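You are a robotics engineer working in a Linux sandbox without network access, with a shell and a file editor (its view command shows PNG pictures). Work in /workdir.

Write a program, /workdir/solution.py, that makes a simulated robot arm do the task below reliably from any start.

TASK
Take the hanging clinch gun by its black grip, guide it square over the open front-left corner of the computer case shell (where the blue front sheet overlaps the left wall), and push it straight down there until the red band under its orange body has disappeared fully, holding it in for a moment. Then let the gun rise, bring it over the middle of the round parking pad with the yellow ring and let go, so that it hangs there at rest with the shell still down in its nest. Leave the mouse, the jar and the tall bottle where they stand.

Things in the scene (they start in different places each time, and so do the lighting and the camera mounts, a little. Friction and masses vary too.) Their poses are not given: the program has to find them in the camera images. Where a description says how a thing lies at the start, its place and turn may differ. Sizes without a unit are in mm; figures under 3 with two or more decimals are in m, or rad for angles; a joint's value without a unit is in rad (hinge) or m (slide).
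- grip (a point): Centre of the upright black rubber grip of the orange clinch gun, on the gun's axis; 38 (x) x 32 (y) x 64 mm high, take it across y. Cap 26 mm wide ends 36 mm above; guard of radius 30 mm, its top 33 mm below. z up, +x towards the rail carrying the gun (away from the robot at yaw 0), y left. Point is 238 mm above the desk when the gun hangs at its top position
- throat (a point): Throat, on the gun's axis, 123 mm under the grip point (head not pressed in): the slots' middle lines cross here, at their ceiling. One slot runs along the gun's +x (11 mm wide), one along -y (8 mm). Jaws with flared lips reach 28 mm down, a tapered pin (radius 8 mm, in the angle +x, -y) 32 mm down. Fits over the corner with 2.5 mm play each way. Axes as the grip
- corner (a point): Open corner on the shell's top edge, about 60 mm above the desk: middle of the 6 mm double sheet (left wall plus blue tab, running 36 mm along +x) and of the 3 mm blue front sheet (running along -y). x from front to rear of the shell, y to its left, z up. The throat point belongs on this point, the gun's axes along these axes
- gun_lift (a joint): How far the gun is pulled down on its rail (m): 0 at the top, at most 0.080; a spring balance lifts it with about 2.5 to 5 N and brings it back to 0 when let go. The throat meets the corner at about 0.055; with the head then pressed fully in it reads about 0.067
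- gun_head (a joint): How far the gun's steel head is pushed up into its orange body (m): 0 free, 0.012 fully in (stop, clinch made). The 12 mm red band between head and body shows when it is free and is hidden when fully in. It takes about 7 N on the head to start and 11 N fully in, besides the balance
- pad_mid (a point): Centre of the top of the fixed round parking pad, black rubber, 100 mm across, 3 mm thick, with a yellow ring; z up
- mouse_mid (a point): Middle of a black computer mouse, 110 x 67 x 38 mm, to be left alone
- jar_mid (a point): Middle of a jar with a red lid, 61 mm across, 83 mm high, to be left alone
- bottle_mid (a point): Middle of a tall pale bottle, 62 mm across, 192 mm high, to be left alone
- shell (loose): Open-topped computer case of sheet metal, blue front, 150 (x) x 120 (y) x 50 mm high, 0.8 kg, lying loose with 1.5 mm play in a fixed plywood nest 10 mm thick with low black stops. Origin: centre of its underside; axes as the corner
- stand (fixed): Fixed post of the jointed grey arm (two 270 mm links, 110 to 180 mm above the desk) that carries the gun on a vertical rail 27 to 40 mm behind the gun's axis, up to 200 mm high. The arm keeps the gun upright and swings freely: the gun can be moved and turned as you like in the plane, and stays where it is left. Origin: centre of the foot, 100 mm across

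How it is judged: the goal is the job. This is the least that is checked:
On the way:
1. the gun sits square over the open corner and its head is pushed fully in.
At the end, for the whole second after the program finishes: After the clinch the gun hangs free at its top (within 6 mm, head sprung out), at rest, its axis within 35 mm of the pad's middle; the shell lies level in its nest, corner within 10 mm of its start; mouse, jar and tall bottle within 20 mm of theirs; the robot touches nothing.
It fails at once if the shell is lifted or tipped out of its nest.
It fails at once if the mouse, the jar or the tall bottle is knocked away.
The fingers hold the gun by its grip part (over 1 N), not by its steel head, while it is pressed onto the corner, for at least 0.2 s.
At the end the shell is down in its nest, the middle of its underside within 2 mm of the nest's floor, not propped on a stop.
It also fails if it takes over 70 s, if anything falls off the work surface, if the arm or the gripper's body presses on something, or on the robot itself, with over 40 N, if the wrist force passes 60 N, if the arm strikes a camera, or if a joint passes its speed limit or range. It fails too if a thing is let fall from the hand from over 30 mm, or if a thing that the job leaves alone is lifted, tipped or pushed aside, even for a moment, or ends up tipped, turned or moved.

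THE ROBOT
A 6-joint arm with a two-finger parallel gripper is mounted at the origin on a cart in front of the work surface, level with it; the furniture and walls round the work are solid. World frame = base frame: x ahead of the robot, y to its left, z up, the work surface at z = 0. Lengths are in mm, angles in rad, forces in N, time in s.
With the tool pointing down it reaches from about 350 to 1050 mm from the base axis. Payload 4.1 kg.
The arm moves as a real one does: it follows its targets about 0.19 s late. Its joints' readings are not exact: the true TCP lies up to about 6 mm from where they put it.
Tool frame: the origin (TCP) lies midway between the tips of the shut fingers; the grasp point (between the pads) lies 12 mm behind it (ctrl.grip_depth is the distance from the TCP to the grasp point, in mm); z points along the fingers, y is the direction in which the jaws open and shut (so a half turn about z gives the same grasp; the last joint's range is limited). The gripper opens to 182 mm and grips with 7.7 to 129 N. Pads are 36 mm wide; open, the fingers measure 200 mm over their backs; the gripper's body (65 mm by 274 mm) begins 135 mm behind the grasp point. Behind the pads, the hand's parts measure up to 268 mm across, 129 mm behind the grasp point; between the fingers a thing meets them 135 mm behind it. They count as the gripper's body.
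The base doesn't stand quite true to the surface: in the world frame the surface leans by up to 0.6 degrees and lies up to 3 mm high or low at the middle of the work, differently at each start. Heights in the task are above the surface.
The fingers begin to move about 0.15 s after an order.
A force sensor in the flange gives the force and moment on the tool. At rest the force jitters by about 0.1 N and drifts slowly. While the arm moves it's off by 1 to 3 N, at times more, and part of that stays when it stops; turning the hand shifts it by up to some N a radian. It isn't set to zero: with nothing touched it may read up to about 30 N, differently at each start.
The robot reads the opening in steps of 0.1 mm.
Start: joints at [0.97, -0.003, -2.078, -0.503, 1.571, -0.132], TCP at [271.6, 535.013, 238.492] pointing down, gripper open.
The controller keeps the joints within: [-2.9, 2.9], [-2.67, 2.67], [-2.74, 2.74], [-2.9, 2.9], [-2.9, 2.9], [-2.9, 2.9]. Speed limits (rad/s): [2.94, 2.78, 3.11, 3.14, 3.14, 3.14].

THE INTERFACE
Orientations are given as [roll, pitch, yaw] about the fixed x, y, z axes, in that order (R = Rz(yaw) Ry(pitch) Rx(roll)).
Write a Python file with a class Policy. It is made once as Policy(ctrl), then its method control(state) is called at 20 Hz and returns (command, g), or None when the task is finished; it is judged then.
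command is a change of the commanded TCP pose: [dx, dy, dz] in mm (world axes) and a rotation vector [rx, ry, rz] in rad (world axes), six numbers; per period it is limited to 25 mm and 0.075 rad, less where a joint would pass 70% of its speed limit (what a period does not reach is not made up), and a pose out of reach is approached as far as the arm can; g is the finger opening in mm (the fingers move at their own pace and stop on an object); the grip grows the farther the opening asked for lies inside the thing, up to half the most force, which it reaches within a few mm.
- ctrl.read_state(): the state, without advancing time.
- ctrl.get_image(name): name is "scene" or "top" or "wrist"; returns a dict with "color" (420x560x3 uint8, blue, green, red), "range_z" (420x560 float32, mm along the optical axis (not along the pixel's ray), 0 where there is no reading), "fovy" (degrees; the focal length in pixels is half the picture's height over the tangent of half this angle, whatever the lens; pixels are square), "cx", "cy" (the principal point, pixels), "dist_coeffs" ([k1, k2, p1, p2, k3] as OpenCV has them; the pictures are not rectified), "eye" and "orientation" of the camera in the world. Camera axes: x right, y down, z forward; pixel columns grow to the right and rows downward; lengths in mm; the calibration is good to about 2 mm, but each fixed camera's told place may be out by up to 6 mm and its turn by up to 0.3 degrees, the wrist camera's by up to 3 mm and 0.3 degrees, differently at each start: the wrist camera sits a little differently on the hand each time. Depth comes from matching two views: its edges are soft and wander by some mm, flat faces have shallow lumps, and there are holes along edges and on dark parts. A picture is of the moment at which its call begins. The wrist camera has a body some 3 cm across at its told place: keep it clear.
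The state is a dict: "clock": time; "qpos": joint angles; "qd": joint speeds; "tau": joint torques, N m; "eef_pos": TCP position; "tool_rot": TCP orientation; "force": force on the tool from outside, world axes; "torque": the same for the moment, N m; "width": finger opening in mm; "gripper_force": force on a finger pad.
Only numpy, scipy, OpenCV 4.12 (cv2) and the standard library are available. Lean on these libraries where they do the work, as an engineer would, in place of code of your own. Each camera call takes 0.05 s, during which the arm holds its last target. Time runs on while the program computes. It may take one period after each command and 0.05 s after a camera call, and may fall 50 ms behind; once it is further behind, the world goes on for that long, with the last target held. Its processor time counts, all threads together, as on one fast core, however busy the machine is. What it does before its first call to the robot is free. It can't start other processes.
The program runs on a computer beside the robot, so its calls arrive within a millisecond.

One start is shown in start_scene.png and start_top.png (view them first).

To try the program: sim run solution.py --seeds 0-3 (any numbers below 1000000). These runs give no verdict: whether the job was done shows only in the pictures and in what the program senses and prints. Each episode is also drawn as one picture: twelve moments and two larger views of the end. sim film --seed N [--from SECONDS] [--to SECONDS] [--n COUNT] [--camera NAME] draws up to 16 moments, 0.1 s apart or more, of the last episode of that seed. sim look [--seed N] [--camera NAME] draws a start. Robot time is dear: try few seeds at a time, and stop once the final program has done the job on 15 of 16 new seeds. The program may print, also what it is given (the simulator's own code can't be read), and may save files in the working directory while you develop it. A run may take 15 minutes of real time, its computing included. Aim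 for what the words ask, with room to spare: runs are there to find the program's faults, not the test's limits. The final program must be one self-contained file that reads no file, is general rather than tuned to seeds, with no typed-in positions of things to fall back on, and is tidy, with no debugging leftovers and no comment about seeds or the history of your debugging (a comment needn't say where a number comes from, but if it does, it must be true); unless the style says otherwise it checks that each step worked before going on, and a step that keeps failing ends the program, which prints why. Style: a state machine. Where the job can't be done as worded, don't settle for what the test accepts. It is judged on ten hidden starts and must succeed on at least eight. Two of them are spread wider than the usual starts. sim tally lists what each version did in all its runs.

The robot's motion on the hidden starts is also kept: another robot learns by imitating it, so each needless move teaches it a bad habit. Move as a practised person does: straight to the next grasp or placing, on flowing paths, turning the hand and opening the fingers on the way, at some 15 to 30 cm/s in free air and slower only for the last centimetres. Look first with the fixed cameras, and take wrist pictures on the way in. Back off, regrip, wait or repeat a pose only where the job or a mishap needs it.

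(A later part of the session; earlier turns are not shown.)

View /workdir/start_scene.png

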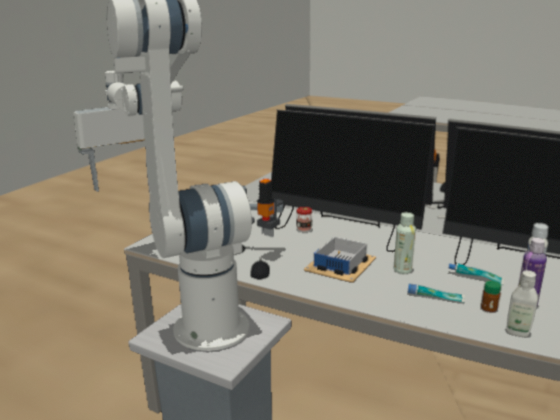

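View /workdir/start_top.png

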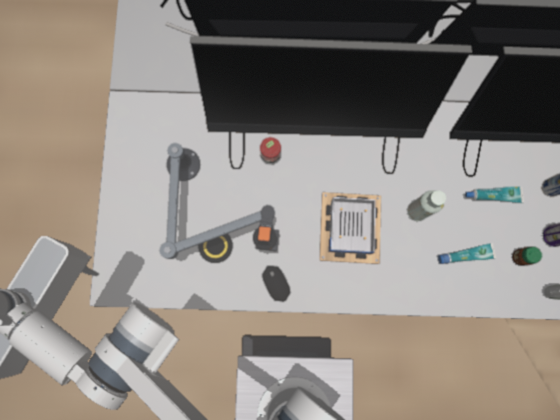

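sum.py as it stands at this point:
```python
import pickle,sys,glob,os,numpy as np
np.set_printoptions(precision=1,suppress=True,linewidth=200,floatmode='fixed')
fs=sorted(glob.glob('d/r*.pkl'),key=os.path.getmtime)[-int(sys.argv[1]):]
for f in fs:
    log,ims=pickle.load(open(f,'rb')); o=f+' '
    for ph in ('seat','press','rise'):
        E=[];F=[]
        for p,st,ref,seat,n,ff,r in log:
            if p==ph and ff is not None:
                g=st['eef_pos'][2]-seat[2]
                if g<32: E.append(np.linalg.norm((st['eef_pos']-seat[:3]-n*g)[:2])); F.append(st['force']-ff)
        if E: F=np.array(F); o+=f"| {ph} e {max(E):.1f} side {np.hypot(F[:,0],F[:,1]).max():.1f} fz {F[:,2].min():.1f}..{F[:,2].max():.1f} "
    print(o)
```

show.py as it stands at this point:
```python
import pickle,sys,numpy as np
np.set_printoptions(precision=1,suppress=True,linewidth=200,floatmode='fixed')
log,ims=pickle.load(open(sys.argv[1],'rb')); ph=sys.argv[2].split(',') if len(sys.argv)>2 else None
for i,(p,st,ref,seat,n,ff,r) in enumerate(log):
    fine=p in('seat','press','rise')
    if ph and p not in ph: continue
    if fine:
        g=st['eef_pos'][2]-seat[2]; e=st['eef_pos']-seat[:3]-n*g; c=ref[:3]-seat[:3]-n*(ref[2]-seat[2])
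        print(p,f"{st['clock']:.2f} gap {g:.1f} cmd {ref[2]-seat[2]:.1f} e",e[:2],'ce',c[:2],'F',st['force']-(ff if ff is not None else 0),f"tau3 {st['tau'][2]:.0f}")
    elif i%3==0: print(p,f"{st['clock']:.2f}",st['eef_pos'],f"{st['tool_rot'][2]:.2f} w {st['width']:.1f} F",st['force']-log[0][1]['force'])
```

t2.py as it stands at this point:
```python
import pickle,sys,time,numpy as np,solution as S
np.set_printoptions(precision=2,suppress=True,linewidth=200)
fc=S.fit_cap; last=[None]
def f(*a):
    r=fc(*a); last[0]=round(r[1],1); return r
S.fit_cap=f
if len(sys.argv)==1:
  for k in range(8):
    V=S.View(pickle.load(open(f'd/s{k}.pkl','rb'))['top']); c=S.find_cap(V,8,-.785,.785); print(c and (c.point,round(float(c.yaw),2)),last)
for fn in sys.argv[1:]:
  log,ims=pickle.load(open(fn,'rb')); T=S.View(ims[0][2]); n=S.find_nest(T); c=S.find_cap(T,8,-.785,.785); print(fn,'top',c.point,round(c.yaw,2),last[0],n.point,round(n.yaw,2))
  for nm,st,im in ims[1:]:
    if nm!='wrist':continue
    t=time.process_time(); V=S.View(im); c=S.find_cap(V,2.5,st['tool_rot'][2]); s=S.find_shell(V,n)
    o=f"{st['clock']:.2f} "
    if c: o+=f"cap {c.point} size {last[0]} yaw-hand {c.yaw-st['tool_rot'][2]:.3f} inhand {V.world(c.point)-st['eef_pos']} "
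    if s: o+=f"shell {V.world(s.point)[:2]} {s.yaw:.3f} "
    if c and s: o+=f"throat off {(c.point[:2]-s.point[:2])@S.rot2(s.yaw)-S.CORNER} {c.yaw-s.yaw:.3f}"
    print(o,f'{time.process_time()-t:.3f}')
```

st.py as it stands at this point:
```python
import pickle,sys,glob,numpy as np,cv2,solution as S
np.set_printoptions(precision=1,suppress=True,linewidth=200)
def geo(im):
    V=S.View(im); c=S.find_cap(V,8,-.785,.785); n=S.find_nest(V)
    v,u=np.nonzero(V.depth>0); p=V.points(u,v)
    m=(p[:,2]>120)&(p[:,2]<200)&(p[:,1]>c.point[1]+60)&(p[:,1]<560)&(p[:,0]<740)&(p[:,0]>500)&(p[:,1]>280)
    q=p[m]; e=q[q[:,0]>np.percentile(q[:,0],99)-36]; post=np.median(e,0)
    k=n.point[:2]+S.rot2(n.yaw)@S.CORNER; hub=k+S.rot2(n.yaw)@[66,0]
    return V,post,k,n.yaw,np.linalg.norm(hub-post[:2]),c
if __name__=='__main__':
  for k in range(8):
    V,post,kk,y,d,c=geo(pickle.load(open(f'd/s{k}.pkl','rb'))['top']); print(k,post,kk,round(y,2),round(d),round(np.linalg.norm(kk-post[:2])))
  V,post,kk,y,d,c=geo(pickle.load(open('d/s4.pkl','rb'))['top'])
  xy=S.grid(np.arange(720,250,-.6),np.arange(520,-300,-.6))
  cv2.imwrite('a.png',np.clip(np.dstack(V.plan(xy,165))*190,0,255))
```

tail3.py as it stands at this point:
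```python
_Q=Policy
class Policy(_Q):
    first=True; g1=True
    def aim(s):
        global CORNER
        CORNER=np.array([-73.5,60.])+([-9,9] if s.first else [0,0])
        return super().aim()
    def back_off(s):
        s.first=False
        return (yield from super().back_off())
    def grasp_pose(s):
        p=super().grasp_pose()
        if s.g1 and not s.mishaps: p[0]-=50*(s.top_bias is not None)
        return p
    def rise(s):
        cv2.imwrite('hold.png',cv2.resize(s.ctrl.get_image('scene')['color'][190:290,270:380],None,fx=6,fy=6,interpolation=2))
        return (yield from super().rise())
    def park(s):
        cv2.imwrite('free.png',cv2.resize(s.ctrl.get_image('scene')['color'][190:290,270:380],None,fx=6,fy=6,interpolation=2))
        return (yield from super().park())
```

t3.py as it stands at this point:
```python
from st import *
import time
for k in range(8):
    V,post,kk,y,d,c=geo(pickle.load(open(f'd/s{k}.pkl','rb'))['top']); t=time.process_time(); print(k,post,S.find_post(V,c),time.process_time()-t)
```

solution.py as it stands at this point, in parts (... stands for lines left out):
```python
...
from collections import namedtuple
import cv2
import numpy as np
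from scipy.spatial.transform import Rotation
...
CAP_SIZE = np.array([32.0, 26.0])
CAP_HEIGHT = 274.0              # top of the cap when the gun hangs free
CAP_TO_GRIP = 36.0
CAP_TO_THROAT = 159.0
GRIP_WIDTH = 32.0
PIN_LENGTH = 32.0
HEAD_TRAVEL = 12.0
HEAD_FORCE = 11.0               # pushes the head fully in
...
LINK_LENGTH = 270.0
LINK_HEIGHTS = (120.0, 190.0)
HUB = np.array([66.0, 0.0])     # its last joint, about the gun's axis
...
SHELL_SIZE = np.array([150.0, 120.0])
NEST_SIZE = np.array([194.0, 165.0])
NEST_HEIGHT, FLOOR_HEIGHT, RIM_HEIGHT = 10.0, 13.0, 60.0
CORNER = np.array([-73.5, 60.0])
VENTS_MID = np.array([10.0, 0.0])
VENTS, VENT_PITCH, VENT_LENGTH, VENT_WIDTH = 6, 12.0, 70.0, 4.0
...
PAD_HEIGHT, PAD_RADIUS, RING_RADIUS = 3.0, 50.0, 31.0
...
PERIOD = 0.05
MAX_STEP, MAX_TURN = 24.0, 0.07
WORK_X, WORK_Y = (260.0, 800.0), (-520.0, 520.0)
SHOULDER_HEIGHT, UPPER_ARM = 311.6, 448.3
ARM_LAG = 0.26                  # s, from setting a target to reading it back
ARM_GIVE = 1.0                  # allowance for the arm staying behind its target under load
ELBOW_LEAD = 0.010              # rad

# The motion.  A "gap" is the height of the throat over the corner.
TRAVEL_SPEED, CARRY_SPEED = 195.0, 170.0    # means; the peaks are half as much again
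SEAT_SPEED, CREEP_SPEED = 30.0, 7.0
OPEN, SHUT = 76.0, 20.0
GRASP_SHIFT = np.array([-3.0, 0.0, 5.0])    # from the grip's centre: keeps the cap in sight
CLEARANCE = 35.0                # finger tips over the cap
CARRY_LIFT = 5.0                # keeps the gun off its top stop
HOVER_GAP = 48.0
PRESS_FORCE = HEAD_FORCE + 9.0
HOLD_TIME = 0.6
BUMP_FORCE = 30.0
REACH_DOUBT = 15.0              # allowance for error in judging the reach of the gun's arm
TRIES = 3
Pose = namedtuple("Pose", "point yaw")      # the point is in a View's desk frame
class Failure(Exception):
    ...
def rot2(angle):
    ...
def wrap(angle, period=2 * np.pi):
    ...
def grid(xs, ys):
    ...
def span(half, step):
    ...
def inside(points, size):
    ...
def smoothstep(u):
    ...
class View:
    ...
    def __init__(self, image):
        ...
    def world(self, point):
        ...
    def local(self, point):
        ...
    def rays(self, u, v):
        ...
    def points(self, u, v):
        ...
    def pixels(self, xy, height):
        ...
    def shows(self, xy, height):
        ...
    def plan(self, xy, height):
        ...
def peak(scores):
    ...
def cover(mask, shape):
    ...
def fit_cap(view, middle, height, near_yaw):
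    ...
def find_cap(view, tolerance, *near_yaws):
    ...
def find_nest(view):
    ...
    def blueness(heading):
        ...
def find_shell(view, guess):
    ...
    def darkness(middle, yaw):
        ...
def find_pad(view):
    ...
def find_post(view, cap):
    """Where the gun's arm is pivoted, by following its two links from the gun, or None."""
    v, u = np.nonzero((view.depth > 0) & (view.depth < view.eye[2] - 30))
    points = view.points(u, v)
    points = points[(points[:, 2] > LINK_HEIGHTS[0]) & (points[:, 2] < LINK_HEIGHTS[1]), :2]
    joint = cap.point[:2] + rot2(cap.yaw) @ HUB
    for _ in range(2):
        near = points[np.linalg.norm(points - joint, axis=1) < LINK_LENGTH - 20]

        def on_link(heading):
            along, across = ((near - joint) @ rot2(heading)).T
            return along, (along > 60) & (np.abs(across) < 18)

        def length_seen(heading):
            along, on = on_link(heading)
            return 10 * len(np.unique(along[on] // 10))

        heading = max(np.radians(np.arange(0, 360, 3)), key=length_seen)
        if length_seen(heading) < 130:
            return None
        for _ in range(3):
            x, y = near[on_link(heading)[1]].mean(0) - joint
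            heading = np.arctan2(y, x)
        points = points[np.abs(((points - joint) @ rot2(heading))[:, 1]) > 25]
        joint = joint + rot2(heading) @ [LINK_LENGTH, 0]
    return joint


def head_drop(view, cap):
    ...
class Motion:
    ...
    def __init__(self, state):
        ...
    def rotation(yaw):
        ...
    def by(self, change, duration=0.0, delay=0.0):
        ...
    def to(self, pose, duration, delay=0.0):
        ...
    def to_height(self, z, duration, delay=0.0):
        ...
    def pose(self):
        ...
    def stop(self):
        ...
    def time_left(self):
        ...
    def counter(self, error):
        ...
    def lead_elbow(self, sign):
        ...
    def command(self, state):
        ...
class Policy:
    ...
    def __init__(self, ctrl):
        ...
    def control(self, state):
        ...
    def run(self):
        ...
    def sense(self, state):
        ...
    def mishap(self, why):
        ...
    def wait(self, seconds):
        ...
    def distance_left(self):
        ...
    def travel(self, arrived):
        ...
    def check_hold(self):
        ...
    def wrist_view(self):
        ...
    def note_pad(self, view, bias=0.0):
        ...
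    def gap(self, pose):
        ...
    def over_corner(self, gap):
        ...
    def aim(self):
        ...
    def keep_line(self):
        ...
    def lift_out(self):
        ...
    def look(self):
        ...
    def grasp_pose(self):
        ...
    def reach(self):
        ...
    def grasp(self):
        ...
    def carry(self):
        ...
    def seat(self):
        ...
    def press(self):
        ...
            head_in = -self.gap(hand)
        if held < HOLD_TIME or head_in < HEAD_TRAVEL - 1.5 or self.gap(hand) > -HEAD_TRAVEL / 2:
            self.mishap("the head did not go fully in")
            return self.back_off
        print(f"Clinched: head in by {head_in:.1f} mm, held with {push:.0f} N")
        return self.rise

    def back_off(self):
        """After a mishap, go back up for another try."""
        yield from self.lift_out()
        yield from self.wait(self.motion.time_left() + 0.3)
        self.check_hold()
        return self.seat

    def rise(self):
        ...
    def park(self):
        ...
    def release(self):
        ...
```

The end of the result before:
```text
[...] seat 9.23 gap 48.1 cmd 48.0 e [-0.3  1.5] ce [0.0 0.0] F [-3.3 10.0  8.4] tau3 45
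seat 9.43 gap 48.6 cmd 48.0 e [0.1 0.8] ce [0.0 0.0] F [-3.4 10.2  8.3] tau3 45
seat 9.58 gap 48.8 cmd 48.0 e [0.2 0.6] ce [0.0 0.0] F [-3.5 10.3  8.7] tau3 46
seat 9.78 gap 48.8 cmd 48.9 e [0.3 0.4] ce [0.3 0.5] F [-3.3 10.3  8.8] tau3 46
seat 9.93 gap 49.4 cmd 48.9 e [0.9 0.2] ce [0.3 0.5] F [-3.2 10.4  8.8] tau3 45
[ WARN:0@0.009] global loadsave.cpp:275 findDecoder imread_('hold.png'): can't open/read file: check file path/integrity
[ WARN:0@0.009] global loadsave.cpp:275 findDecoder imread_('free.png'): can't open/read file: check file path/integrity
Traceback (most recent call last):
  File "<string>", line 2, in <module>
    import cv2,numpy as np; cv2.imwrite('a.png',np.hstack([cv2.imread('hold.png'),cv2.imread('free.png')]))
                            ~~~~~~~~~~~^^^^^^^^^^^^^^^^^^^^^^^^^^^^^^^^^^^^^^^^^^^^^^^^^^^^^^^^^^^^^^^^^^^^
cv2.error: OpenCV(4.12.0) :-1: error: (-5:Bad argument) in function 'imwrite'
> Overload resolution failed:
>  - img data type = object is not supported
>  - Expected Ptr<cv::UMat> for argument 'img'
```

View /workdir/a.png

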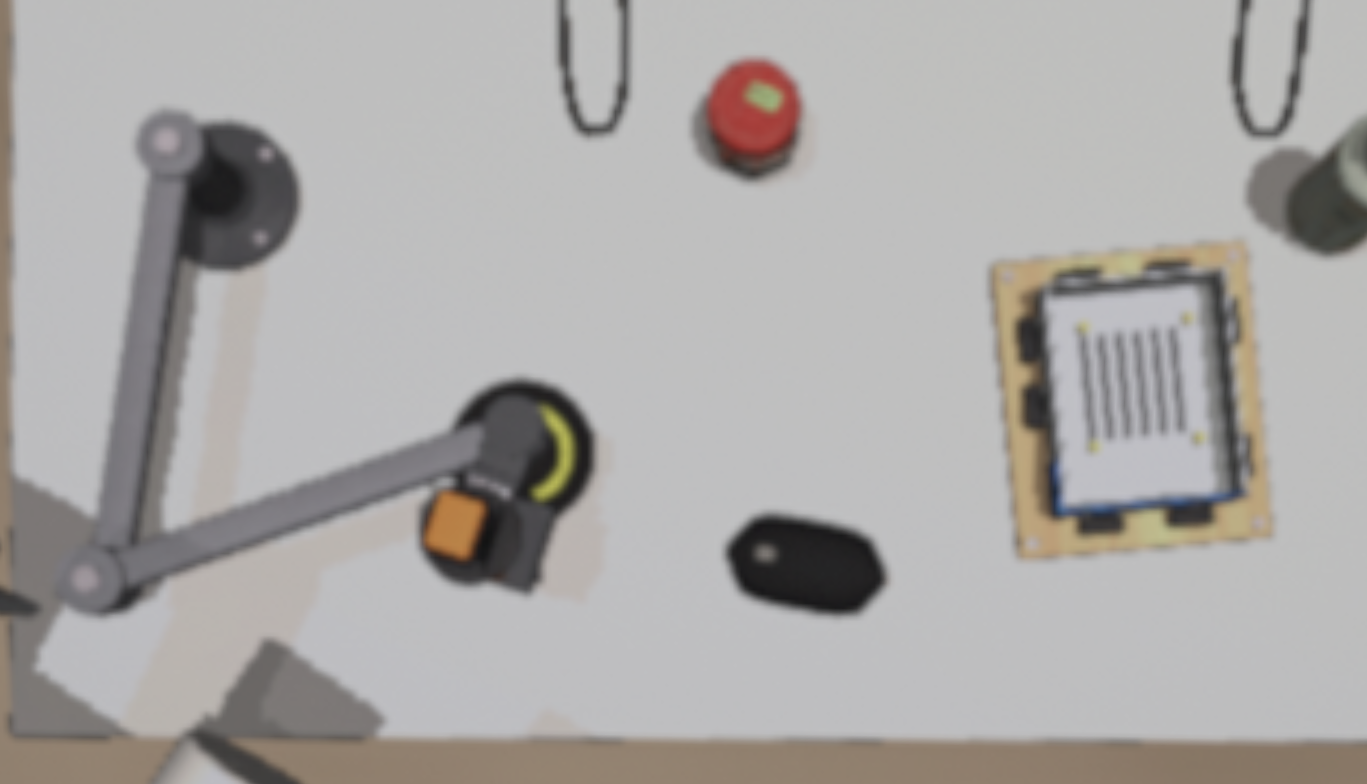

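```bash
cd /workdir; python3 - <<'E'
s=open('tail3.py').read()
a=s.index("    def aim"); b=s.index("    def back_off")
s=s[:a]+s[b:]
s=s.replace("s.first=False","OFF[:]=0").replace("g1=True","g1=False")
s+='''
OFF=np.array([-9.,9,0]); _fs=find_shell
def find_shell(v,g):
    r=_fs(v,g); return r and Pose(r.point+OFF,r.yaw)
'''
open('tail3.py','w').write(s)
E
cat solution.py tail.py tail3.py > dev3.py; sim run dev3.py --seeds 8; python3 sum.py 1; python3 show.py d/r2995.pkl seat,back_off | awk 'NR%3==0' | head -40; python3 t2.py d/r2995.pkl | grep throat | sed 's/size.*shell/shell/'; python3 -c "
import cv2,numpy as np; cv2.imwrite('a.png',np.hstack([cv2.imread('hold.png'),cv2.imread('free.png')]))"
```

View /workdir/a.png

```text
seed 8: ran (17.23 s, 0.13 s of it while the program computed)
  peaks (forces smoothed over 0.04 s; joint_speed as a share of its limit): {'wrist_N': 27.52, 'joint_speed': 0.21}
  printed:
    7.1 s: the jaws did not go over the corner; trying again
    Clinched: head in by 12.1 mm, held with 24 N
    Parked: 0 mm from the pad's middle, cap at 274 mm
      log d/r2995.pkl spare 111.0 pad [470.58966278 201.78005616   1.31383458] 0.7000000476837158 bias [-1.68807824 -0.27841323 -0.37594098]
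seed 8 drawn, picture: /workdir/pics/film_34_8.png
1 run
d/r2995.pkl | seat e 2.0 side 2.3 fz -0.4..11.1 | press e 1.5 side 3.9 fz 1.5..23.9 | rise e 1.5 side 3.9 fz -1.8..24.0 
seat 4.93 gap 49.1 cmd 45.3 e [ 3.5 -0.3] ce [-0.1 -0.3] F [0.0 0.0 0.0] tau3 4
seat 5.08 gap 47.9 cmd 40.8 e [ 1.1 -0.2] ce [0.0 0.0] F [-0.2 -0.1 -0.5] tau3 6
seat 5.23 gap 44.6 cmd 36.3 e [-1.1  0.5] ce [0.0 0.0] F [0.0 0.1 0.1] tau3 8
seat 5.38 gap 41.1 cmd 32.0 e [ 0.1 -0.3] ce [-0.0 -0.5] F [-0.1 -0.6  0.0] tau3 7
seat 5.58 gap 34.5 cmd 27.5 e [ 0.3 -0.4] ce [-0.2 -0.0] F [ 0.3  0.3 -0.1] tau3 6
seat 5.73 gap 31.3 cmd 25.3 e [ 0.7 -0.5] ce [-0.5  0.1] F [-1.1  0.6  6.9] tau3 3
seat 5.88 gap 28.5 cmd 24.2 e [ 0.6 -0.4] ce [-0.9  0.1] F [ 0.7 -0.4  7.8] tau3 3
seat 6.03 gap 27.2 cmd 23.2 e [ 0.4 -0.3] ce [-0.9  0.1] F [ 1.8 -0.8  8.2] tau3 2
seat 6.18 gap 26.3 cmd 22.1 e [ 0.3 -0.3] ce [-0.9  0.1] F [ 1.9 -0.9  8.5] tau3 2
seat 6.33 gap 25.2 cmd 21.1 e [ 0.3 -0.3] ce [-0.9  0.1] F [ 1.8 -0.1  9.1] tau3 1
seat 6.48 gap 24.1 cmd 20.0 e [ 0.3 -0.3] ce [-0.9  0.1] F [ 1.1 -0.7  9.5] tau3 1
seat 6.63 gap 23.1 cmd 19.0 e [ 0.4 -0.3] ce [-0.9  0.1] F [ 0.7 -0.6  9.7] tau3 1
seat 6.78 gap 22.1 cmd 17.9 e [ 0.4 -0.3] ce [-0.9  0.1] F [ 0.4 -0.3 10.2] tau3 1
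seat 6.93 gap 21.1 cmd 16.9 e [ 0.4 -0.3] ce [-0.9  0.1] F [ 0.9 -0.1 10.3] tau3 1
seat 7.08 gap 20.0 cmd 15.8 e [ 0.4 -0.3] ce [-0.9  0.1] F [ 0.1  0.2 11.1] tau3 1
back_off 7.43 [494.9 -70.4 197.1] -0.23 w 31.6 F [-3.6  9.7 14.4]
back_off 7.88 [493.7 -70.0 215.7] -0.23 w 31.6 F [-2.8  9.7  1.4]
seat 8.23 gap 48.4 cmd 48.0 e [-8.5  8.4] ce [-8.0  8.0] F [ 0.1 -0.3  0.5] tau3 45
seat 8.43 gap 48.4 cmd 43.5 e [-8.7  8.5] ce [-0.9  0.9] F [0.0 0.0 0.0] tau3 35
seat 8.58 gap 44.5 cmd 40.2 e [-8.1  8.2] ce [0.0 0.0] F [ 0.0  1.3 -0.9] tau3 49
seat 8.73 gap 40.5 cmd 35.7 e [-2.7  3.6] ce [0.0 0.0] F [ 0.1  0.0 -0.1] tau3 43
seat 8.88 gap 37.8 cmd 31.2 e [ 0.6 -0.1] ce [ 0.1 -0.1] F [ 0.5 -0.2 -0.2] tau3 37
seat 9.08 gap 37.2 cmd 30.1 e [ 4.3 -2.2] ce [-0.2  0.0] F [ 0.6 -0.4  0.2] tau3 2
seat 9.23 gap 33.5 cmd 27.9 e [ 1.8 -1.4] ce [-0.9  0.1] F [-0.5 -0.4  0.1] tau3 6
seat 9.38 gap 28.9 cmd 23.4 e [-1.8 -0.2] ce [-0.5  0.1] F [-0.2 -0.3  0.7] tau3 8
seat 9.53 gap 28.1 cmd 18.9 e [-1.0 -0.4] ce [-0.5  0.1] F [-1.3  0.5  0.5] tau3 8
seat 9.68 gap 24.4 cmd 14.4 e [ 0.7 -0.9] ce [-0.7  0.1] F [-0.8 -0.3  1.8] tau3 4
seat 9.83 gap 18.2 cmd 9.9 e [ 0.1 -0.7] ce [-1.0  0.2] F [ 0.3 -0.3  1.1] tau3 5
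seat 9.98 gap 13.3 cmd 5.4 e [-0.8 -0.4] ce [-0.7  0.1] F [-0.4 -1.0  0.9] tau3 6
seat 10.13 gap 8.8 cmd 0.9 e [-0.6 -0.4] ce [-0.3  0.1] F [-0.7 -0.2  1.3] tau3 6
seat 10.28 gap 4.2 cmd -3.6 e [0.3 0.5] ce [-0.3  0.1] F [ 0.1 -0.2  2.5] tau3 4
2.83 cap [504.02  65.49 273.91] shell [ 559.6  -156.73] -0.239 throat off [-38.2  138.16] 0.321 0.019
4.43 cap [506.31   7.76 267.44] shell [ 559.65 -156.25] -0.240 throat off [-22.1   83.13] 0.197 0.019
4.78 cap [503.63 -60.67 264.  ] shell [ 559.93 -155.01] -0.240 throat off [-8.57 15.32] 0.032 0.019
5.38 cap [499.46 -68.43 260.08] shell [ 560.19 -154.36] -0.239 throat off [-10.76   6.28] -0.001 0.020
8.23 cap [499.88 -68.53 267.37] shell [ 560.1  -154.39] -0.239 throat off [-10.3    6.15] 0.000 0.020
8.88 cap [508.97 -77.04 256.83] shell [ 560.28 -154.35] -0.239 throat off [0.56 0.02] 0.001 0.019
11.98 cap [509.22 -76.74 207.36] shell [ 560.37 -154.07] -0.239 throat off [1.11 0.4 ] 0.003 0.019
12.98 cap [509.69 -76.89 250.26] shell [ 560.15 -154.26] -0.239 throat off [1.21 0.46] -0.002 0.020
```

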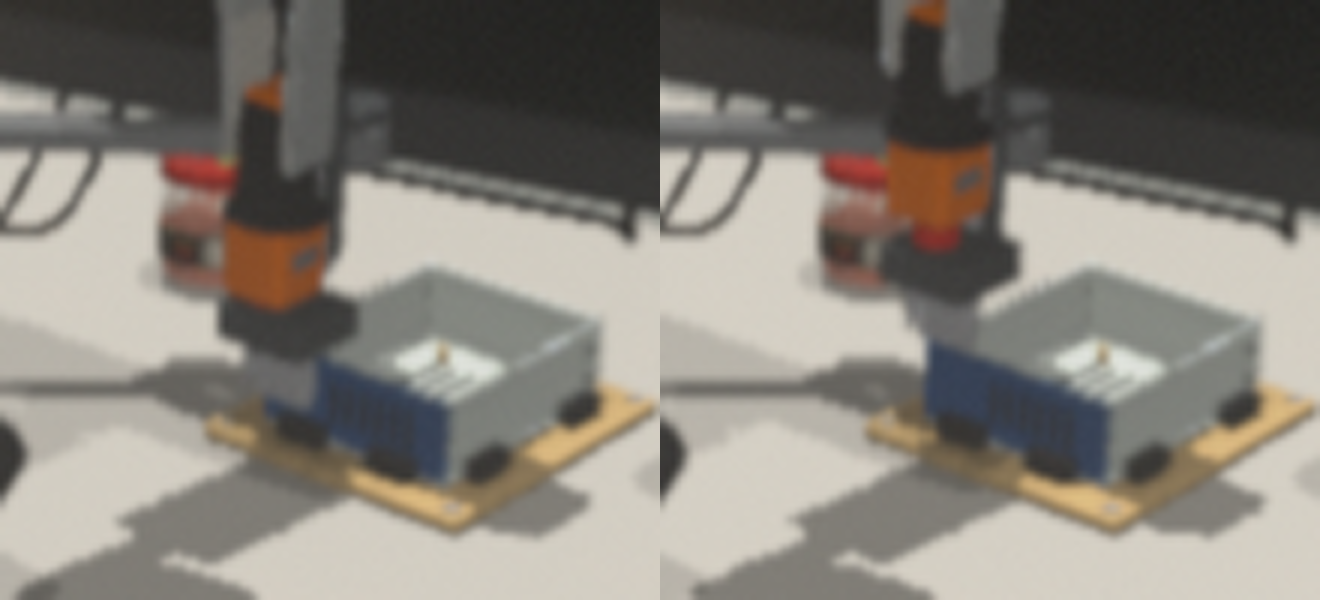

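```bash
cd /workdir; cat > t4.py <<'E'
import pickle,numpy as np,solution as S
from scipy.spatial.transform import Rotation as R
for k in (0,4,5,6):
  im=pickle.load(open(f'd/s{k}.pkl','rb'))['top']; o=[]
  for a in (0,-.8,.8):
    j=dict(im); r=R.from_euler('z',a); c=np.array([500,50,0]); j['eye']=c+r.apply(im['eye']-c); j['orientation']=(r*R.from_euler('xyz',im['orientation'])).as_euler('xyz')
    V=S.View(j); cp=S.find_cap(V,8,-.785,.785); n=S.find_nest(V); o.append((cp and round(float(cp.yaw-a),2),n and round(float(n.yaw-a),2)))
  print(k,o)
E
python3 t4.py; sed -n '/^class Policy/,$p' solution.py
```

```text
0 [(0.13, 0.05), (0.13, 0.07), (0.13, 0.04)]
4 [(-0.33, 0.1), (-0.33, 0.07), (-0.33, 0.09)]
5 [(0.17, -0.31), (0.17, -0.35), (0.17, -0.33)]
6 [(-0.07, 0.21), (-0.06, 0.17), (-0.07, 0.19)]
class Policy:
    """Each state is a generator: it yields once a period and returns the next state."""

    def __init__(self, ctrl):
        self.ctrl = ctrl
        self.motion = None
        self.opening = OPEN
        self.steps = self.run()
        self.mishaps = {}
        self.pad, self.pad_share = None, 0.0
        self.top_bias = None            # what the wrist camera adds to the top camera's places
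        self.spare_reach = np.inf       # left in the gun's arm at the corner
        self.elbow_opening = False

    def control(self, state):
        self.motion = self.motion or Motion(state)
        self.sense(state)
        try:
            next(self.steps)
        except StopIteration:
            return None
        return self.motion.command(self.state), self.opening

    def run(self):
        self.phase = self.look
        try:
            while self.phase:
                self.phase = yield from self.phase()
        except Failure as failure:
            print(f"Stopped in {self.phase.__name__.upper()}: {failure}")
            self.motion.stop()
            self.motion.to(self.tcp, 0.0)
            yield from self.wait(0.3)

    # ---- helpers

    def sense(self, state):
        self.state = state
        self.now = self.motion.now = state["clock"]
        self.tcp = np.r_[state["eef_pos"], state["tool_rot"][2]]
        if abs(state["qd"][2]) > 0.008:
            self.elbow_opening = state["qd"][2] > 0

    def mishap(self, why):
        """Note a failed step; the same one failing again and again ends the job."""
        self.mishaps[why] = self.mishaps.get(why, 0) + 1
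        if self.mishaps[why] >= TRIES:
            raise Failure(f"{why} ({TRIES} tries)")
        print(f"{self.now:.1f} s: {why}; trying again")

    def wait(self, seconds):
        end = self.now + seconds
        while self.now < end - PERIOD / 2:
            yield

    def distance_left(self):
        return np.linalg.norm(self.motion.goal[:2] - self.tcp[:2])

    def travel(self, arrived):
        """Let the strokes run until arrived(), watching for a bump or a stall."""
        free = self.state["force"]
        deadline = self.now + self.motion.time_left() + 2.0
        while not arrived():
            if np.linalg.norm(self.state["force"] - free) > BUMP_FORCE:
                raise Failure("the hand or the gun ran into something")
            if self.now > deadline:
                raise Failure("the arm did not get where it was sent")
            yield

    def check_hold(self):
        if abs(self.state["width"] - GRIP_WIDTH) > 4 or self.state["gripper_force"] < 10:
            raise Failure("the gun is no longer held")

    def wrist_view(self):
        """A wrist picture and the hand's pose at that moment."""
        self.sense(self.ctrl.read_state())
        hand = self.tcp
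        view = View(self.ctrl.get_image("wrist"))
        self.sense(self.ctrl.read_state())
        return view, hand

    def note_pad(self, view, bias=0.0):
        """Keep the best sight of the pad, which the gun and its arm may hide."""
        if self.pad_share < 0.6:
            share, place = find_pad(view)
            if share > self.pad_share:
                self.pad, self.pad_share = view.world(place) + bias, share

    def gap(self, pose):
        return pose[2] - self.seated[2]

    def over_corner(self, gap):
        return self.seated + np.r_[self.normal * gap, 0]

    def aim(self):
        """See gun and shell together, and steer the throat onto the line over the corner."""
        view, hand = self.wrist_view()
        cap = find_cap(view, 2.5, hand[3])
        shell = find_shell(view, Pose(view.local(self.shell.point), self.shell.yaw))
        self.note_pad(view)
        if cap is None or shell is None:
            return False
        old_place = self.over_corner(self.gap(self.motion.goal))
        self.shell = Pose(view.world(shell.point), shell.yaw)
        self.normal = view.normal
        self.free_drop = head_drop(view, cap) or self.free_drop
        turn = wrap(shell.yaw - cap.yaw)
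        reach = view.local(hand[:3]) - cap.point
        self.hand_offset = rot2(-hand[3]) @ reach[:2]
        corner = shell.point[:2] + rot2(shell.yaw) @ CORNER
        seated = np.r_[corner + rot2(turn) @ reach[:2], RIM_HEIGHT + CAP_TO_THROAT + reach[2]]
        self.seated = np.r_[view.world(seated), hand[3] + turn]
        new_place = self.over_corner(self.gap(self.motion.goal))
        self.motion.by(new_place - old_place, max(self.motion.time_left(), 0.25))
        return True

    def keep_line(self):
        """Stay over the corner, yielding to side forces; returns the upward force on the gun."""
        force = self.state["force"] - self.free_force
        side = np.linalg.norm(force[:2])
        if side > 4:
            shift = np.r_[force[:2] / side * min(0.04 * (side - 4), 0.4), 0, 0]
            self.motion.by(shift)
            self.seated = self.seated + shift
        gap = self.gap(self.tcp)
        if gap < HOVER_GAP - 2:
            self.motion.counter((self.tcp - self.over_corner(gap))[:2])
        return force[2]

    def lift_out(self):
        """Go straight up until the jaws are clear of the shell."""
        motion = self.motion
        motion.stop()
        way = max(HOVER_GAP - self.gap(motion.goal), 0.0)
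        motion.to(self.over_corner(self.gap(motion.goal) + way), 0.4 + way / 80)
        deadline = self.now + 3.0
        while self.gap(self.tcp) < PIN_LENGTH - 4:
            if self.now > deadline:
                raise Failure("the gun does not come off the corner")
            if self.keep_line() > 3:
                motion.lead_elbow(+1)
            yield

    # ---- states

    def look(self):
        """Find the gun, the shell and the pad from above."""
        view = View(self.ctrl.get_image("top"))
        cap, shell = find_cap(view, 8.0, -np.pi / 4, np.pi / 4), find_nest(view)
        self.note_pad(view)
        if cap is None or shell is None:
            self.mishap(f"the top camera does not show the {'gun' if cap is None else 'shell'}")
            yield
            return self.look
        post = find_post(view, cap)
        if post is not None:
            hub = shell.point[:2] + rot2(shell.yaw) @ (CORNER + HUB)
            self.spare_reach = 2 * LINK_LENGTH - np.linalg.norm(hub - post)
        if self.spare_reach < -REACH_DOUBT:
            raise Failure(f"the gun's arm is about {-self.spare_reach:.0f} mm too short "
                          "to bring the gun square over the corner")
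        self.cap = Pose(view.world(np.r_[cap.point[:2], CAP_HEIGHT]), cap.yaw)
        self.shell = Pose(view.world(shell.point), shell.yaw)
        self.sense(self.ctrl.read_state())
        return self.reach

    def grasp_pose(self):
        rise = GRASP_SHIFT[2] - CAP_TO_GRIP - self.ctrl.grip_depth
        return np.r_[self.cap.point + np.r_[rot2(self.cap.yaw) @ GRASP_SHIFT[:2], rise], self.cap.yaw]

    def reach(self):
        """Arch over the gun and come down round its grip, correcting by a wrist picture."""
        motion, target = self.motion, self.grasp_pose()
        over = self.cap.point[2] + CLEARANCE
        way = target - motion.goal
        duration = max(np.linalg.norm(way[:2]) / TRAVEL_SPEED, abs(way[3]) / 0.8, 0.6)
        motion.by(way * [1, 1, 0, 1], duration)
        motion.to_height(over, duration / 2)
        motion.to_height(target[2], 0.8, delay=duration - 0.25)
        yield from self.travel(lambda: self.distance_left() < 14 and motion.time_left() < 0.7)
        while True:
            view, hand = self.wrist_view()
            cap = find_cap(view, 2.5, hand[3])
            if cap is not None:
                break
            self.mishap("the wrist camera does not show the gun's cap")
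            motion.stop()
            motion.to(np.r_[target[:2], over, target[3]], 0.3)
            yield from self.wait(0.4)

        seen = view.world(cap.point)
        if self.top_bias is None:
            self.top_bias = seen - self.cap.point
            self.shell = Pose(self.shell.point + self.top_bias, self.shell.yaw)
            if self.pad is not None:
                self.pad = self.pad + self.top_bias
        self.cap = Pose(seen, cap.yaw)
        target = self.grasp_pose()
        motion.by((target - motion.goal) * [1, 1, 0, 1], 0.4)
        motion.to_height(target[2], max(motion.time_left(), abs(target[2] - motion.goal[2]) / 100))
        yield
        self.note_pad(view)
        yield from self.travel(lambda: self.tcp[2] < target[2] + 12 and self.distance_left() < 3)
        return self.grasp

    def grasp(self):
        """Close on the grip and check that it is between the pads."""
        self.opening = SHUT
        deadline = self.now + 1.5
        while self.state["gripper_force"] < 30 and self.now < deadline:
            yield
        if self.state["gripper_force"] >= 30 and abs(self.state["width"] - GRIP_WIDTH) < 3:
            return self.carry
        self.mishap("the fingers did not close square on the grip")
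        self.opening = OPEN
        yield from self.wait(0.4)
        self.motion.to_height(self.cap.point[2] + CLEARANCE, 0.7)
        yield from self.wait(0.7)
        return self.reach

    def carry(self):
        """Guide the gun to the corner, sinking a little, and aim on the way."""
        motion = self.motion
        full_gap = CAP_HEIGHT - CAP_TO_THROAT - RIM_HEIGHT
        corner = self.shell.point[:2] + rot2(self.shell.yaw) @ CORNER
        self.seated = np.r_[corner, motion.goal[2] - full_gap, self.shell.yaw]
        self.normal, self.free_drop = np.array([0, 0, 1.0]), None
        way = self.seated - motion.goal
        duration = max(np.linalg.norm(way[:2]) / CARRY_SPEED, abs(way[3]) / 0.6, 0.8)
        if self.spare_reach < 25:       # the gun's arm grows stiff as it straightens
            duration *= 1.4
        motion.by([0, 0, -CARRY_LIFT], 0.4)
        motion.to(self.over_corner(HOVER_GAP), duration)
        for distance in (90, 45):
            yield from self.travel(lambda: self.distance_left() < distance)
            if self.aim():
                motion.to(self.over_corner(HOVER_GAP), motion.time_left())
                break
            yield
        yield from self.travel(lambda: self.distance_left() < 12)
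        self.check_hold()
        return self.seat

    def seat(self):
        """Lower the throat over the corner until the head begins to give."""
        motion = self.motion
        while not self.aim():
            self.mishap("the wrist camera does not show both gun and shell")
            yield from self.wait(0.3)
        if self.elbow_opening:
            motion.lead_elbow(-1)
        self.free_force, forces = self.state["force"], []
        gap, checked, deadline = self.gap(self.tcp), False, self.now + 10.0
        while self.gap(motion.goal) > -HEAD_TRAVEL / 2:
            yield
            gap, last_gap = self.gap(self.tcp), gap
            miss, speed = self.tcp - self.over_corner(gap), SEAT_SPEED
            if gap < PIN_LENGTH + 8 and gap < last_gap - 0.7:
                # Joint friction can leave a steady miss along the arm.
                out = self.tcp[:2] / np.linalg.norm(self.tcp[:2])
                motion.by(np.r_[-0.2 * np.clip(miss[:2] @ out, -2, 2) * out, 0])
            if gap > PIN_LENGTH - 1:
                if gap < last_gap - 0.2:        # the rail's friction belongs to the free force
                    forces.append(self.state["force"])
                self.free_force = np.median(forces[-5:], axis=0) if forces else self.state["force"]
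                room = self.gap(motion.goal) - PIN_LENGTH
                if np.linalg.norm(miss[:2]) + 40 * abs(miss[3]) > 2.5 + max(room, 0):
                    speed = CREEP_SPEED
                if room < 2 and not checked:
                    checked = True
                    self.aim()
            push = self.keep_line()
            if gap < 4 and push > HEAD_FORCE:
                break
            if push > HEAD_FORCE + 3 or self.now > deadline:
                self.mishap("the jaws did not go over the corner")
                return self.back_off
            if gap > 4 and push > 5.5:
                speed = CREEP_SPEED
            motion.by(-self.normal * speed * PERIOD)
        return self.press

    def press(self):
        """Push the head onto its stop, hold it there, and see that it is fully in."""
        behind = self.tcp[2] - self.motion.goal[2] - SEAT_SPEED * ARM_LAG
        bottom = -HEAD_TRAVEL - ARM_GIVE - max(behind, 0.0)
        held, deadline = 0.0, self.now + 5.0
        while held < HOLD_TIME and self.now < deadline:
            push = self.keep_line()
            on_stop = push > PRESS_FORCE - 4
            held = held + PERIOD if on_stop else 0.0
            to_go = self.gap(self.motion.goal) - bottom
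            speed = np.clip(0.5 * (PRESS_FORCE - push), -4, 5)
            if not on_stop and to_go > 1:
                speed = max(speed, min(6 * to_go, SEAT_SPEED))
            if to_go > -10 or speed < 0:
                self.motion.by(-self.normal * speed * PERIOD)
            yield
        self.check_hold()
        view, hand = self.wrist_view()
        cap = find_cap(view, 2.5, hand[3])
        drop = None if cap is None else head_drop(view, cap)
        if drop is not None and self.free_drop is not None:
            head_in = self.free_drop - drop
        else:
            head_in = -self.gap(hand)
        if held < HOLD_TIME or head_in < HEAD_TRAVEL - 1.5 or self.gap(hand) > -HEAD_TRAVEL / 2:
            self.mishap("the head did not go fully in")
            return self.back_off
        print(f"Clinched: head in by {head_in:.1f} mm, held with {push:.0f} N")
        return self.rise

    def back_off(self):
        """After a mishap, go back up for another try."""
        yield from self.lift_out()
        yield from self.wait(self.motion.time_left() + 0.3)
        self.check_hold()
        return self.seat

    def rise(self):
        """Let the gun rise off the corner and see that the shell has stayed behind."""
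        if self.pad_share < 0.45:       # the gun no longer hides the pad
            self.note_pad(View(self.ctrl.get_image("top")), self.top_bias)
            self.sense(self.ctrl.read_state())
        yield from self.lift_out()
        self.check_hold()
        view, _ = self.wrist_view()
        before = view.local(self.shell.point)
        shell = find_shell(view, Pose(before, self.shell.yaw))
        if shell is not None and np.linalg.norm((shell.point - before)[:2]) > 6:
            raise Failure("the shell has left its place in the nest")
        if self.pad_share < 0.25:
            raise Failure("the parking pad was never seen")
        return self.park

    def park(self):
        """Bring the gun over the pad, its rail pointing away from the robot."""
        motion = self.motion
        hanging = self.grasp_pose()[2] + self.normal[:2] @ (self.cap.point[:2] - self.pad[:2]) / 2
        target = np.r_[self.pad[:2] + self.hand_offset, hanging - 3, 0.0]
        way = target - motion.goal
        motion.to(target, max(np.linalg.norm(way[:2]) / CARRY_SPEED, 0.8))
        yield from self.travel(lambda: motion.time_left() == 0 and self.distance_left() < 2.5)
        self.check_hold()
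        return self.release

    def release(self):
        """Open, lift the hand off the gun, and see that it hangs free over the pad."""
        self.opening = OPEN
        yield from self.travel(lambda: self.state["width"] > GRIP_WIDTH + 12)
        clear = self.motion.goal[2] + self.cap.point[2] - self.grasp_pose()[2] + CLEARANCE / 2
        self.motion.to_height(clear, 0.6)
        yield from self.travel(lambda: self.tcp[2] > clear - 3)
        while True:
            view, hand = self.wrist_view()
            cap = find_cap(view, 2.5, hand[3])
            if cap is not None:
                off_pad = np.linalg.norm(view.world(cap.point)[:2] - self.pad[:2])
                if off_pad < 20 and cap.point[2] > CAP_HEIGHT - 4:
                    print(f"Parked: {off_pad:.0f} mm from the pad's middle, cap at {cap.point[2]:.0f} mm")
                    return None
            self.mishap("the gun is not seen hanging free over the pad")
            yield from self.wait(0.3)
```

```bash
cd /workdir; python3 - <<'E'
s=open('solution.py').read()
def rep(a,b):
    global s
    assert s.count(a)==1,a
    s=s.replace(a,b)
a=s.index("        def on_link(heading):"); b=s.index("        points = points[np.abs(((points - joint)")
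s=s[:a]+'''        def on_link(heading):
            along, across = ((near - joint) @ rot2(heading)).T
            return near[(along > 60) & (np.abs(across) < 18)]

        heading = max(np.radians(np.arange(0, 360, 3)), key=lambda angle: len(on_link(angle)))
        if len(on_link(heading)) * pixel_area < 2500:
            return None
        for _ in range(3):
            x, y = on_link(heading).mean(0) - joint
            heading = np.arctan2(y, x)
'''+s[b:]
rep("    joint = cap.point[:2] + rot2(cap.yaw) @ HUB\n","    pixel_area = ((view.eye[2] - np.mean(LINK_HEIGHTS)) / view.K[0, 0]) ** 2\n    joint = cap.point[:2] + rot2(cap.yaw) @ HUB\n")
rep('''        hanging = self.grasp_pose()[2] + self.normal[:2] @ (self.cap.point[:2] - self.pad[:2]) / 2
        target = np.r_[self.pad[:2] + self.hand_offset, hanging - 3, 0.0]
''','''        target = np.r_[self.pad[:2] + self.hand_offset, self.grasp_pose()[2] - PARK_LIFT, 0.0]
''')
rep("CARRY_LIFT = 5.0                # keeps the gun off its top stop","CARRY_LIFT, PARK_LIFT = 5.0, 3.5            # keep the gun off its top stop")
rep("lambda: motion.time_left() == 0 and self.distance_left() < 2.5)","lambda: motion.time_left() == 0 and self.distance_left() < 8\n                               and np.abs(self.state[\"qd\"]).max() < 0.06)")
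rep("self.distance_left() < 3)","self.distance_left() < 5)")
open('solution.py','w').write(s)
E
python3 t3.py; python3 - <<'E'
import sys; sys.path.insert(0,'/workdir')
from st import *
for f in sorted(glob.glob('d/r*.pkl')):
    V,post,kk,y,d,c=geo(pickle.load(open(f,'rb'))[1][0][2]); print(f,post[:2],S.find_post(V,c))
E
sim run solution.py --seeds 100-107 | grep -v drawn
```

```text
0 [664.5 427.8 142. ] [668.4 425.6] 0.04636600600000018
1 [656.3 351.7 139.2] [658.8 348.2] 0.04926461800000004
2 [667.9 313.6 142.6] [669.1 312.9] 0.04849077700000004
3 [674.6 360.6 144.1] [678.9 358.2] 0.049145430999999906
4 [635.1 421.  143.5] [639.3 417.7] 0.04762048800000018
5 [639.8 327.5 143.9] [643.4 325.7] 0.04896830699999999
6 [697.4 352.2 140.6] [701.8 346.6] 0.061719693000000575
7 [629.7 376.1 143.5] [628.8 371.5] 0.04735336999999973
d/r2886.pkl [641.  411.2] [646.3 407.5]
d/r2904.pkl [625.6 425. ] [629.  422.2]
d/r2908.pkl [629.1 418.1] [627.9 418.3]
d/r2958.pkl [634.  420.6] [638.5 415.5]
d/r2995.pkl [653.4 333.8] [658.2 329.2]
d/r3026.pkl [656.5 351.1] [659.1 348.2]
d/r3030.pkl [677.4 349.7] [680.3 348.4]
d/r3058.pkl [670.6 313.7] [669.2 312.9]
d/r3134.pkl [629.1 376.2] [628.8 373.6]
d/r3138.pkl [640.2 327.2] [644.1 325.7]
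d/r3182.pkl [686.7 303.1] [690.  302.1]
d/r3277.pkl [691.1 366.7] [694.5 363.4]
d/r3296.pkl [695.9 352.1] [700.3 348.3]
d/r3309.pkl [660.6 427.8] [666.2 426.8]
seed 100: ran (13.09 s, 0.14 s of it while the program computed)
  peaks (forces smoothed over 0.04 s; joint_speed as a share of its limit): {'wrist_N': 28.36, 'joint_speed': 0.3}
  printed:
    Clinched: head in by 11.8 mm, held with 24 N
    Parked: 1 mm from the pad's middle, cap at 274 mm
seed 101: ran (12.98 s, 0.13 s of it while the program computed)
  peaks (forces smoothed over 0.04 s; joint_speed as a share of its limit): {'wrist_N': 33.35, 'joint_speed': 0.26}
  printed:
    Clinched: head in by 11.9 mm, held with 30 N
    Parked: 0 mm from the pad's middle, cap at 273 mm
seed 102: ran (6.18 s, 0.13 s of it while the program computed)
  peaks (forces smoothed over 0.04 s; joint_speed as a share of its limit): {'wrist_N': 25.5, 'joint_speed': 0.22}
  printed:
    Stopped in CARRY: the gun is no longer held
seed 103: ran (13.48 s, 0.13 s of it while the program computed)
  peaks (forces smoothed over 0.04 s; joint_speed as a share of its limit): {'wrist_N': 28.09, 'joint_speed': 0.21}
  printed:
    Clinched: head in by 12.3 mm, held with 24 N
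    Parked: 1 mm from the pad's middle, cap at 274 mm
seed 104: stopped at 10.11 s: the force at the wrist passed 60 N (10.11 s, 0.14 s of it while the program computed)
  peaks (forces smoothed over 0.04 s; joint_speed as a share of its limit): {'wrist_N': 63.83, 'joint_speed': 0.2}
  printed:
    Clinched: head in by 12.2 mm, held with 22 N
seed 105: ran (13.09 s, 0.14 s of it while the program computed)
  peaks (forces smoothed over 0.04 s; joint_speed as a share of its limit): {'wrist_N': 29.0, 'joint_speed': 0.2}
  printed:
    Clinched: head in by 12.1 mm, held with 25 N
    Parked: 0 mm from the pad's middle, cap at 274 mm
seed 106: ran (14.03 s, 0.13 s of it while the program computed)
  peaks (forces smoothed over 0.04 s; joint_speed as a share of its limit): {'wrist_N': 29.11, 'joint_speed': 0.24}
  printed:
    Clinched: head in by 12.1 mm, held with 25 N
    Parked: 0 mm from the pad's middle, cap at 274 mm
seed 107: ran (13.37 s, 0.12 s of it while the program computed)
  peaks (forces smoothed over 0.04 s; joint_speed as a share of its limit): {'wrist_N': 27.67, 'joint_speed': 0.21}
  printed:
    Clinched: head in by 12.1 mm, held with 24 N
    Parked: 0 mm from the pad's middle, cap at 274 mm
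8 run
```

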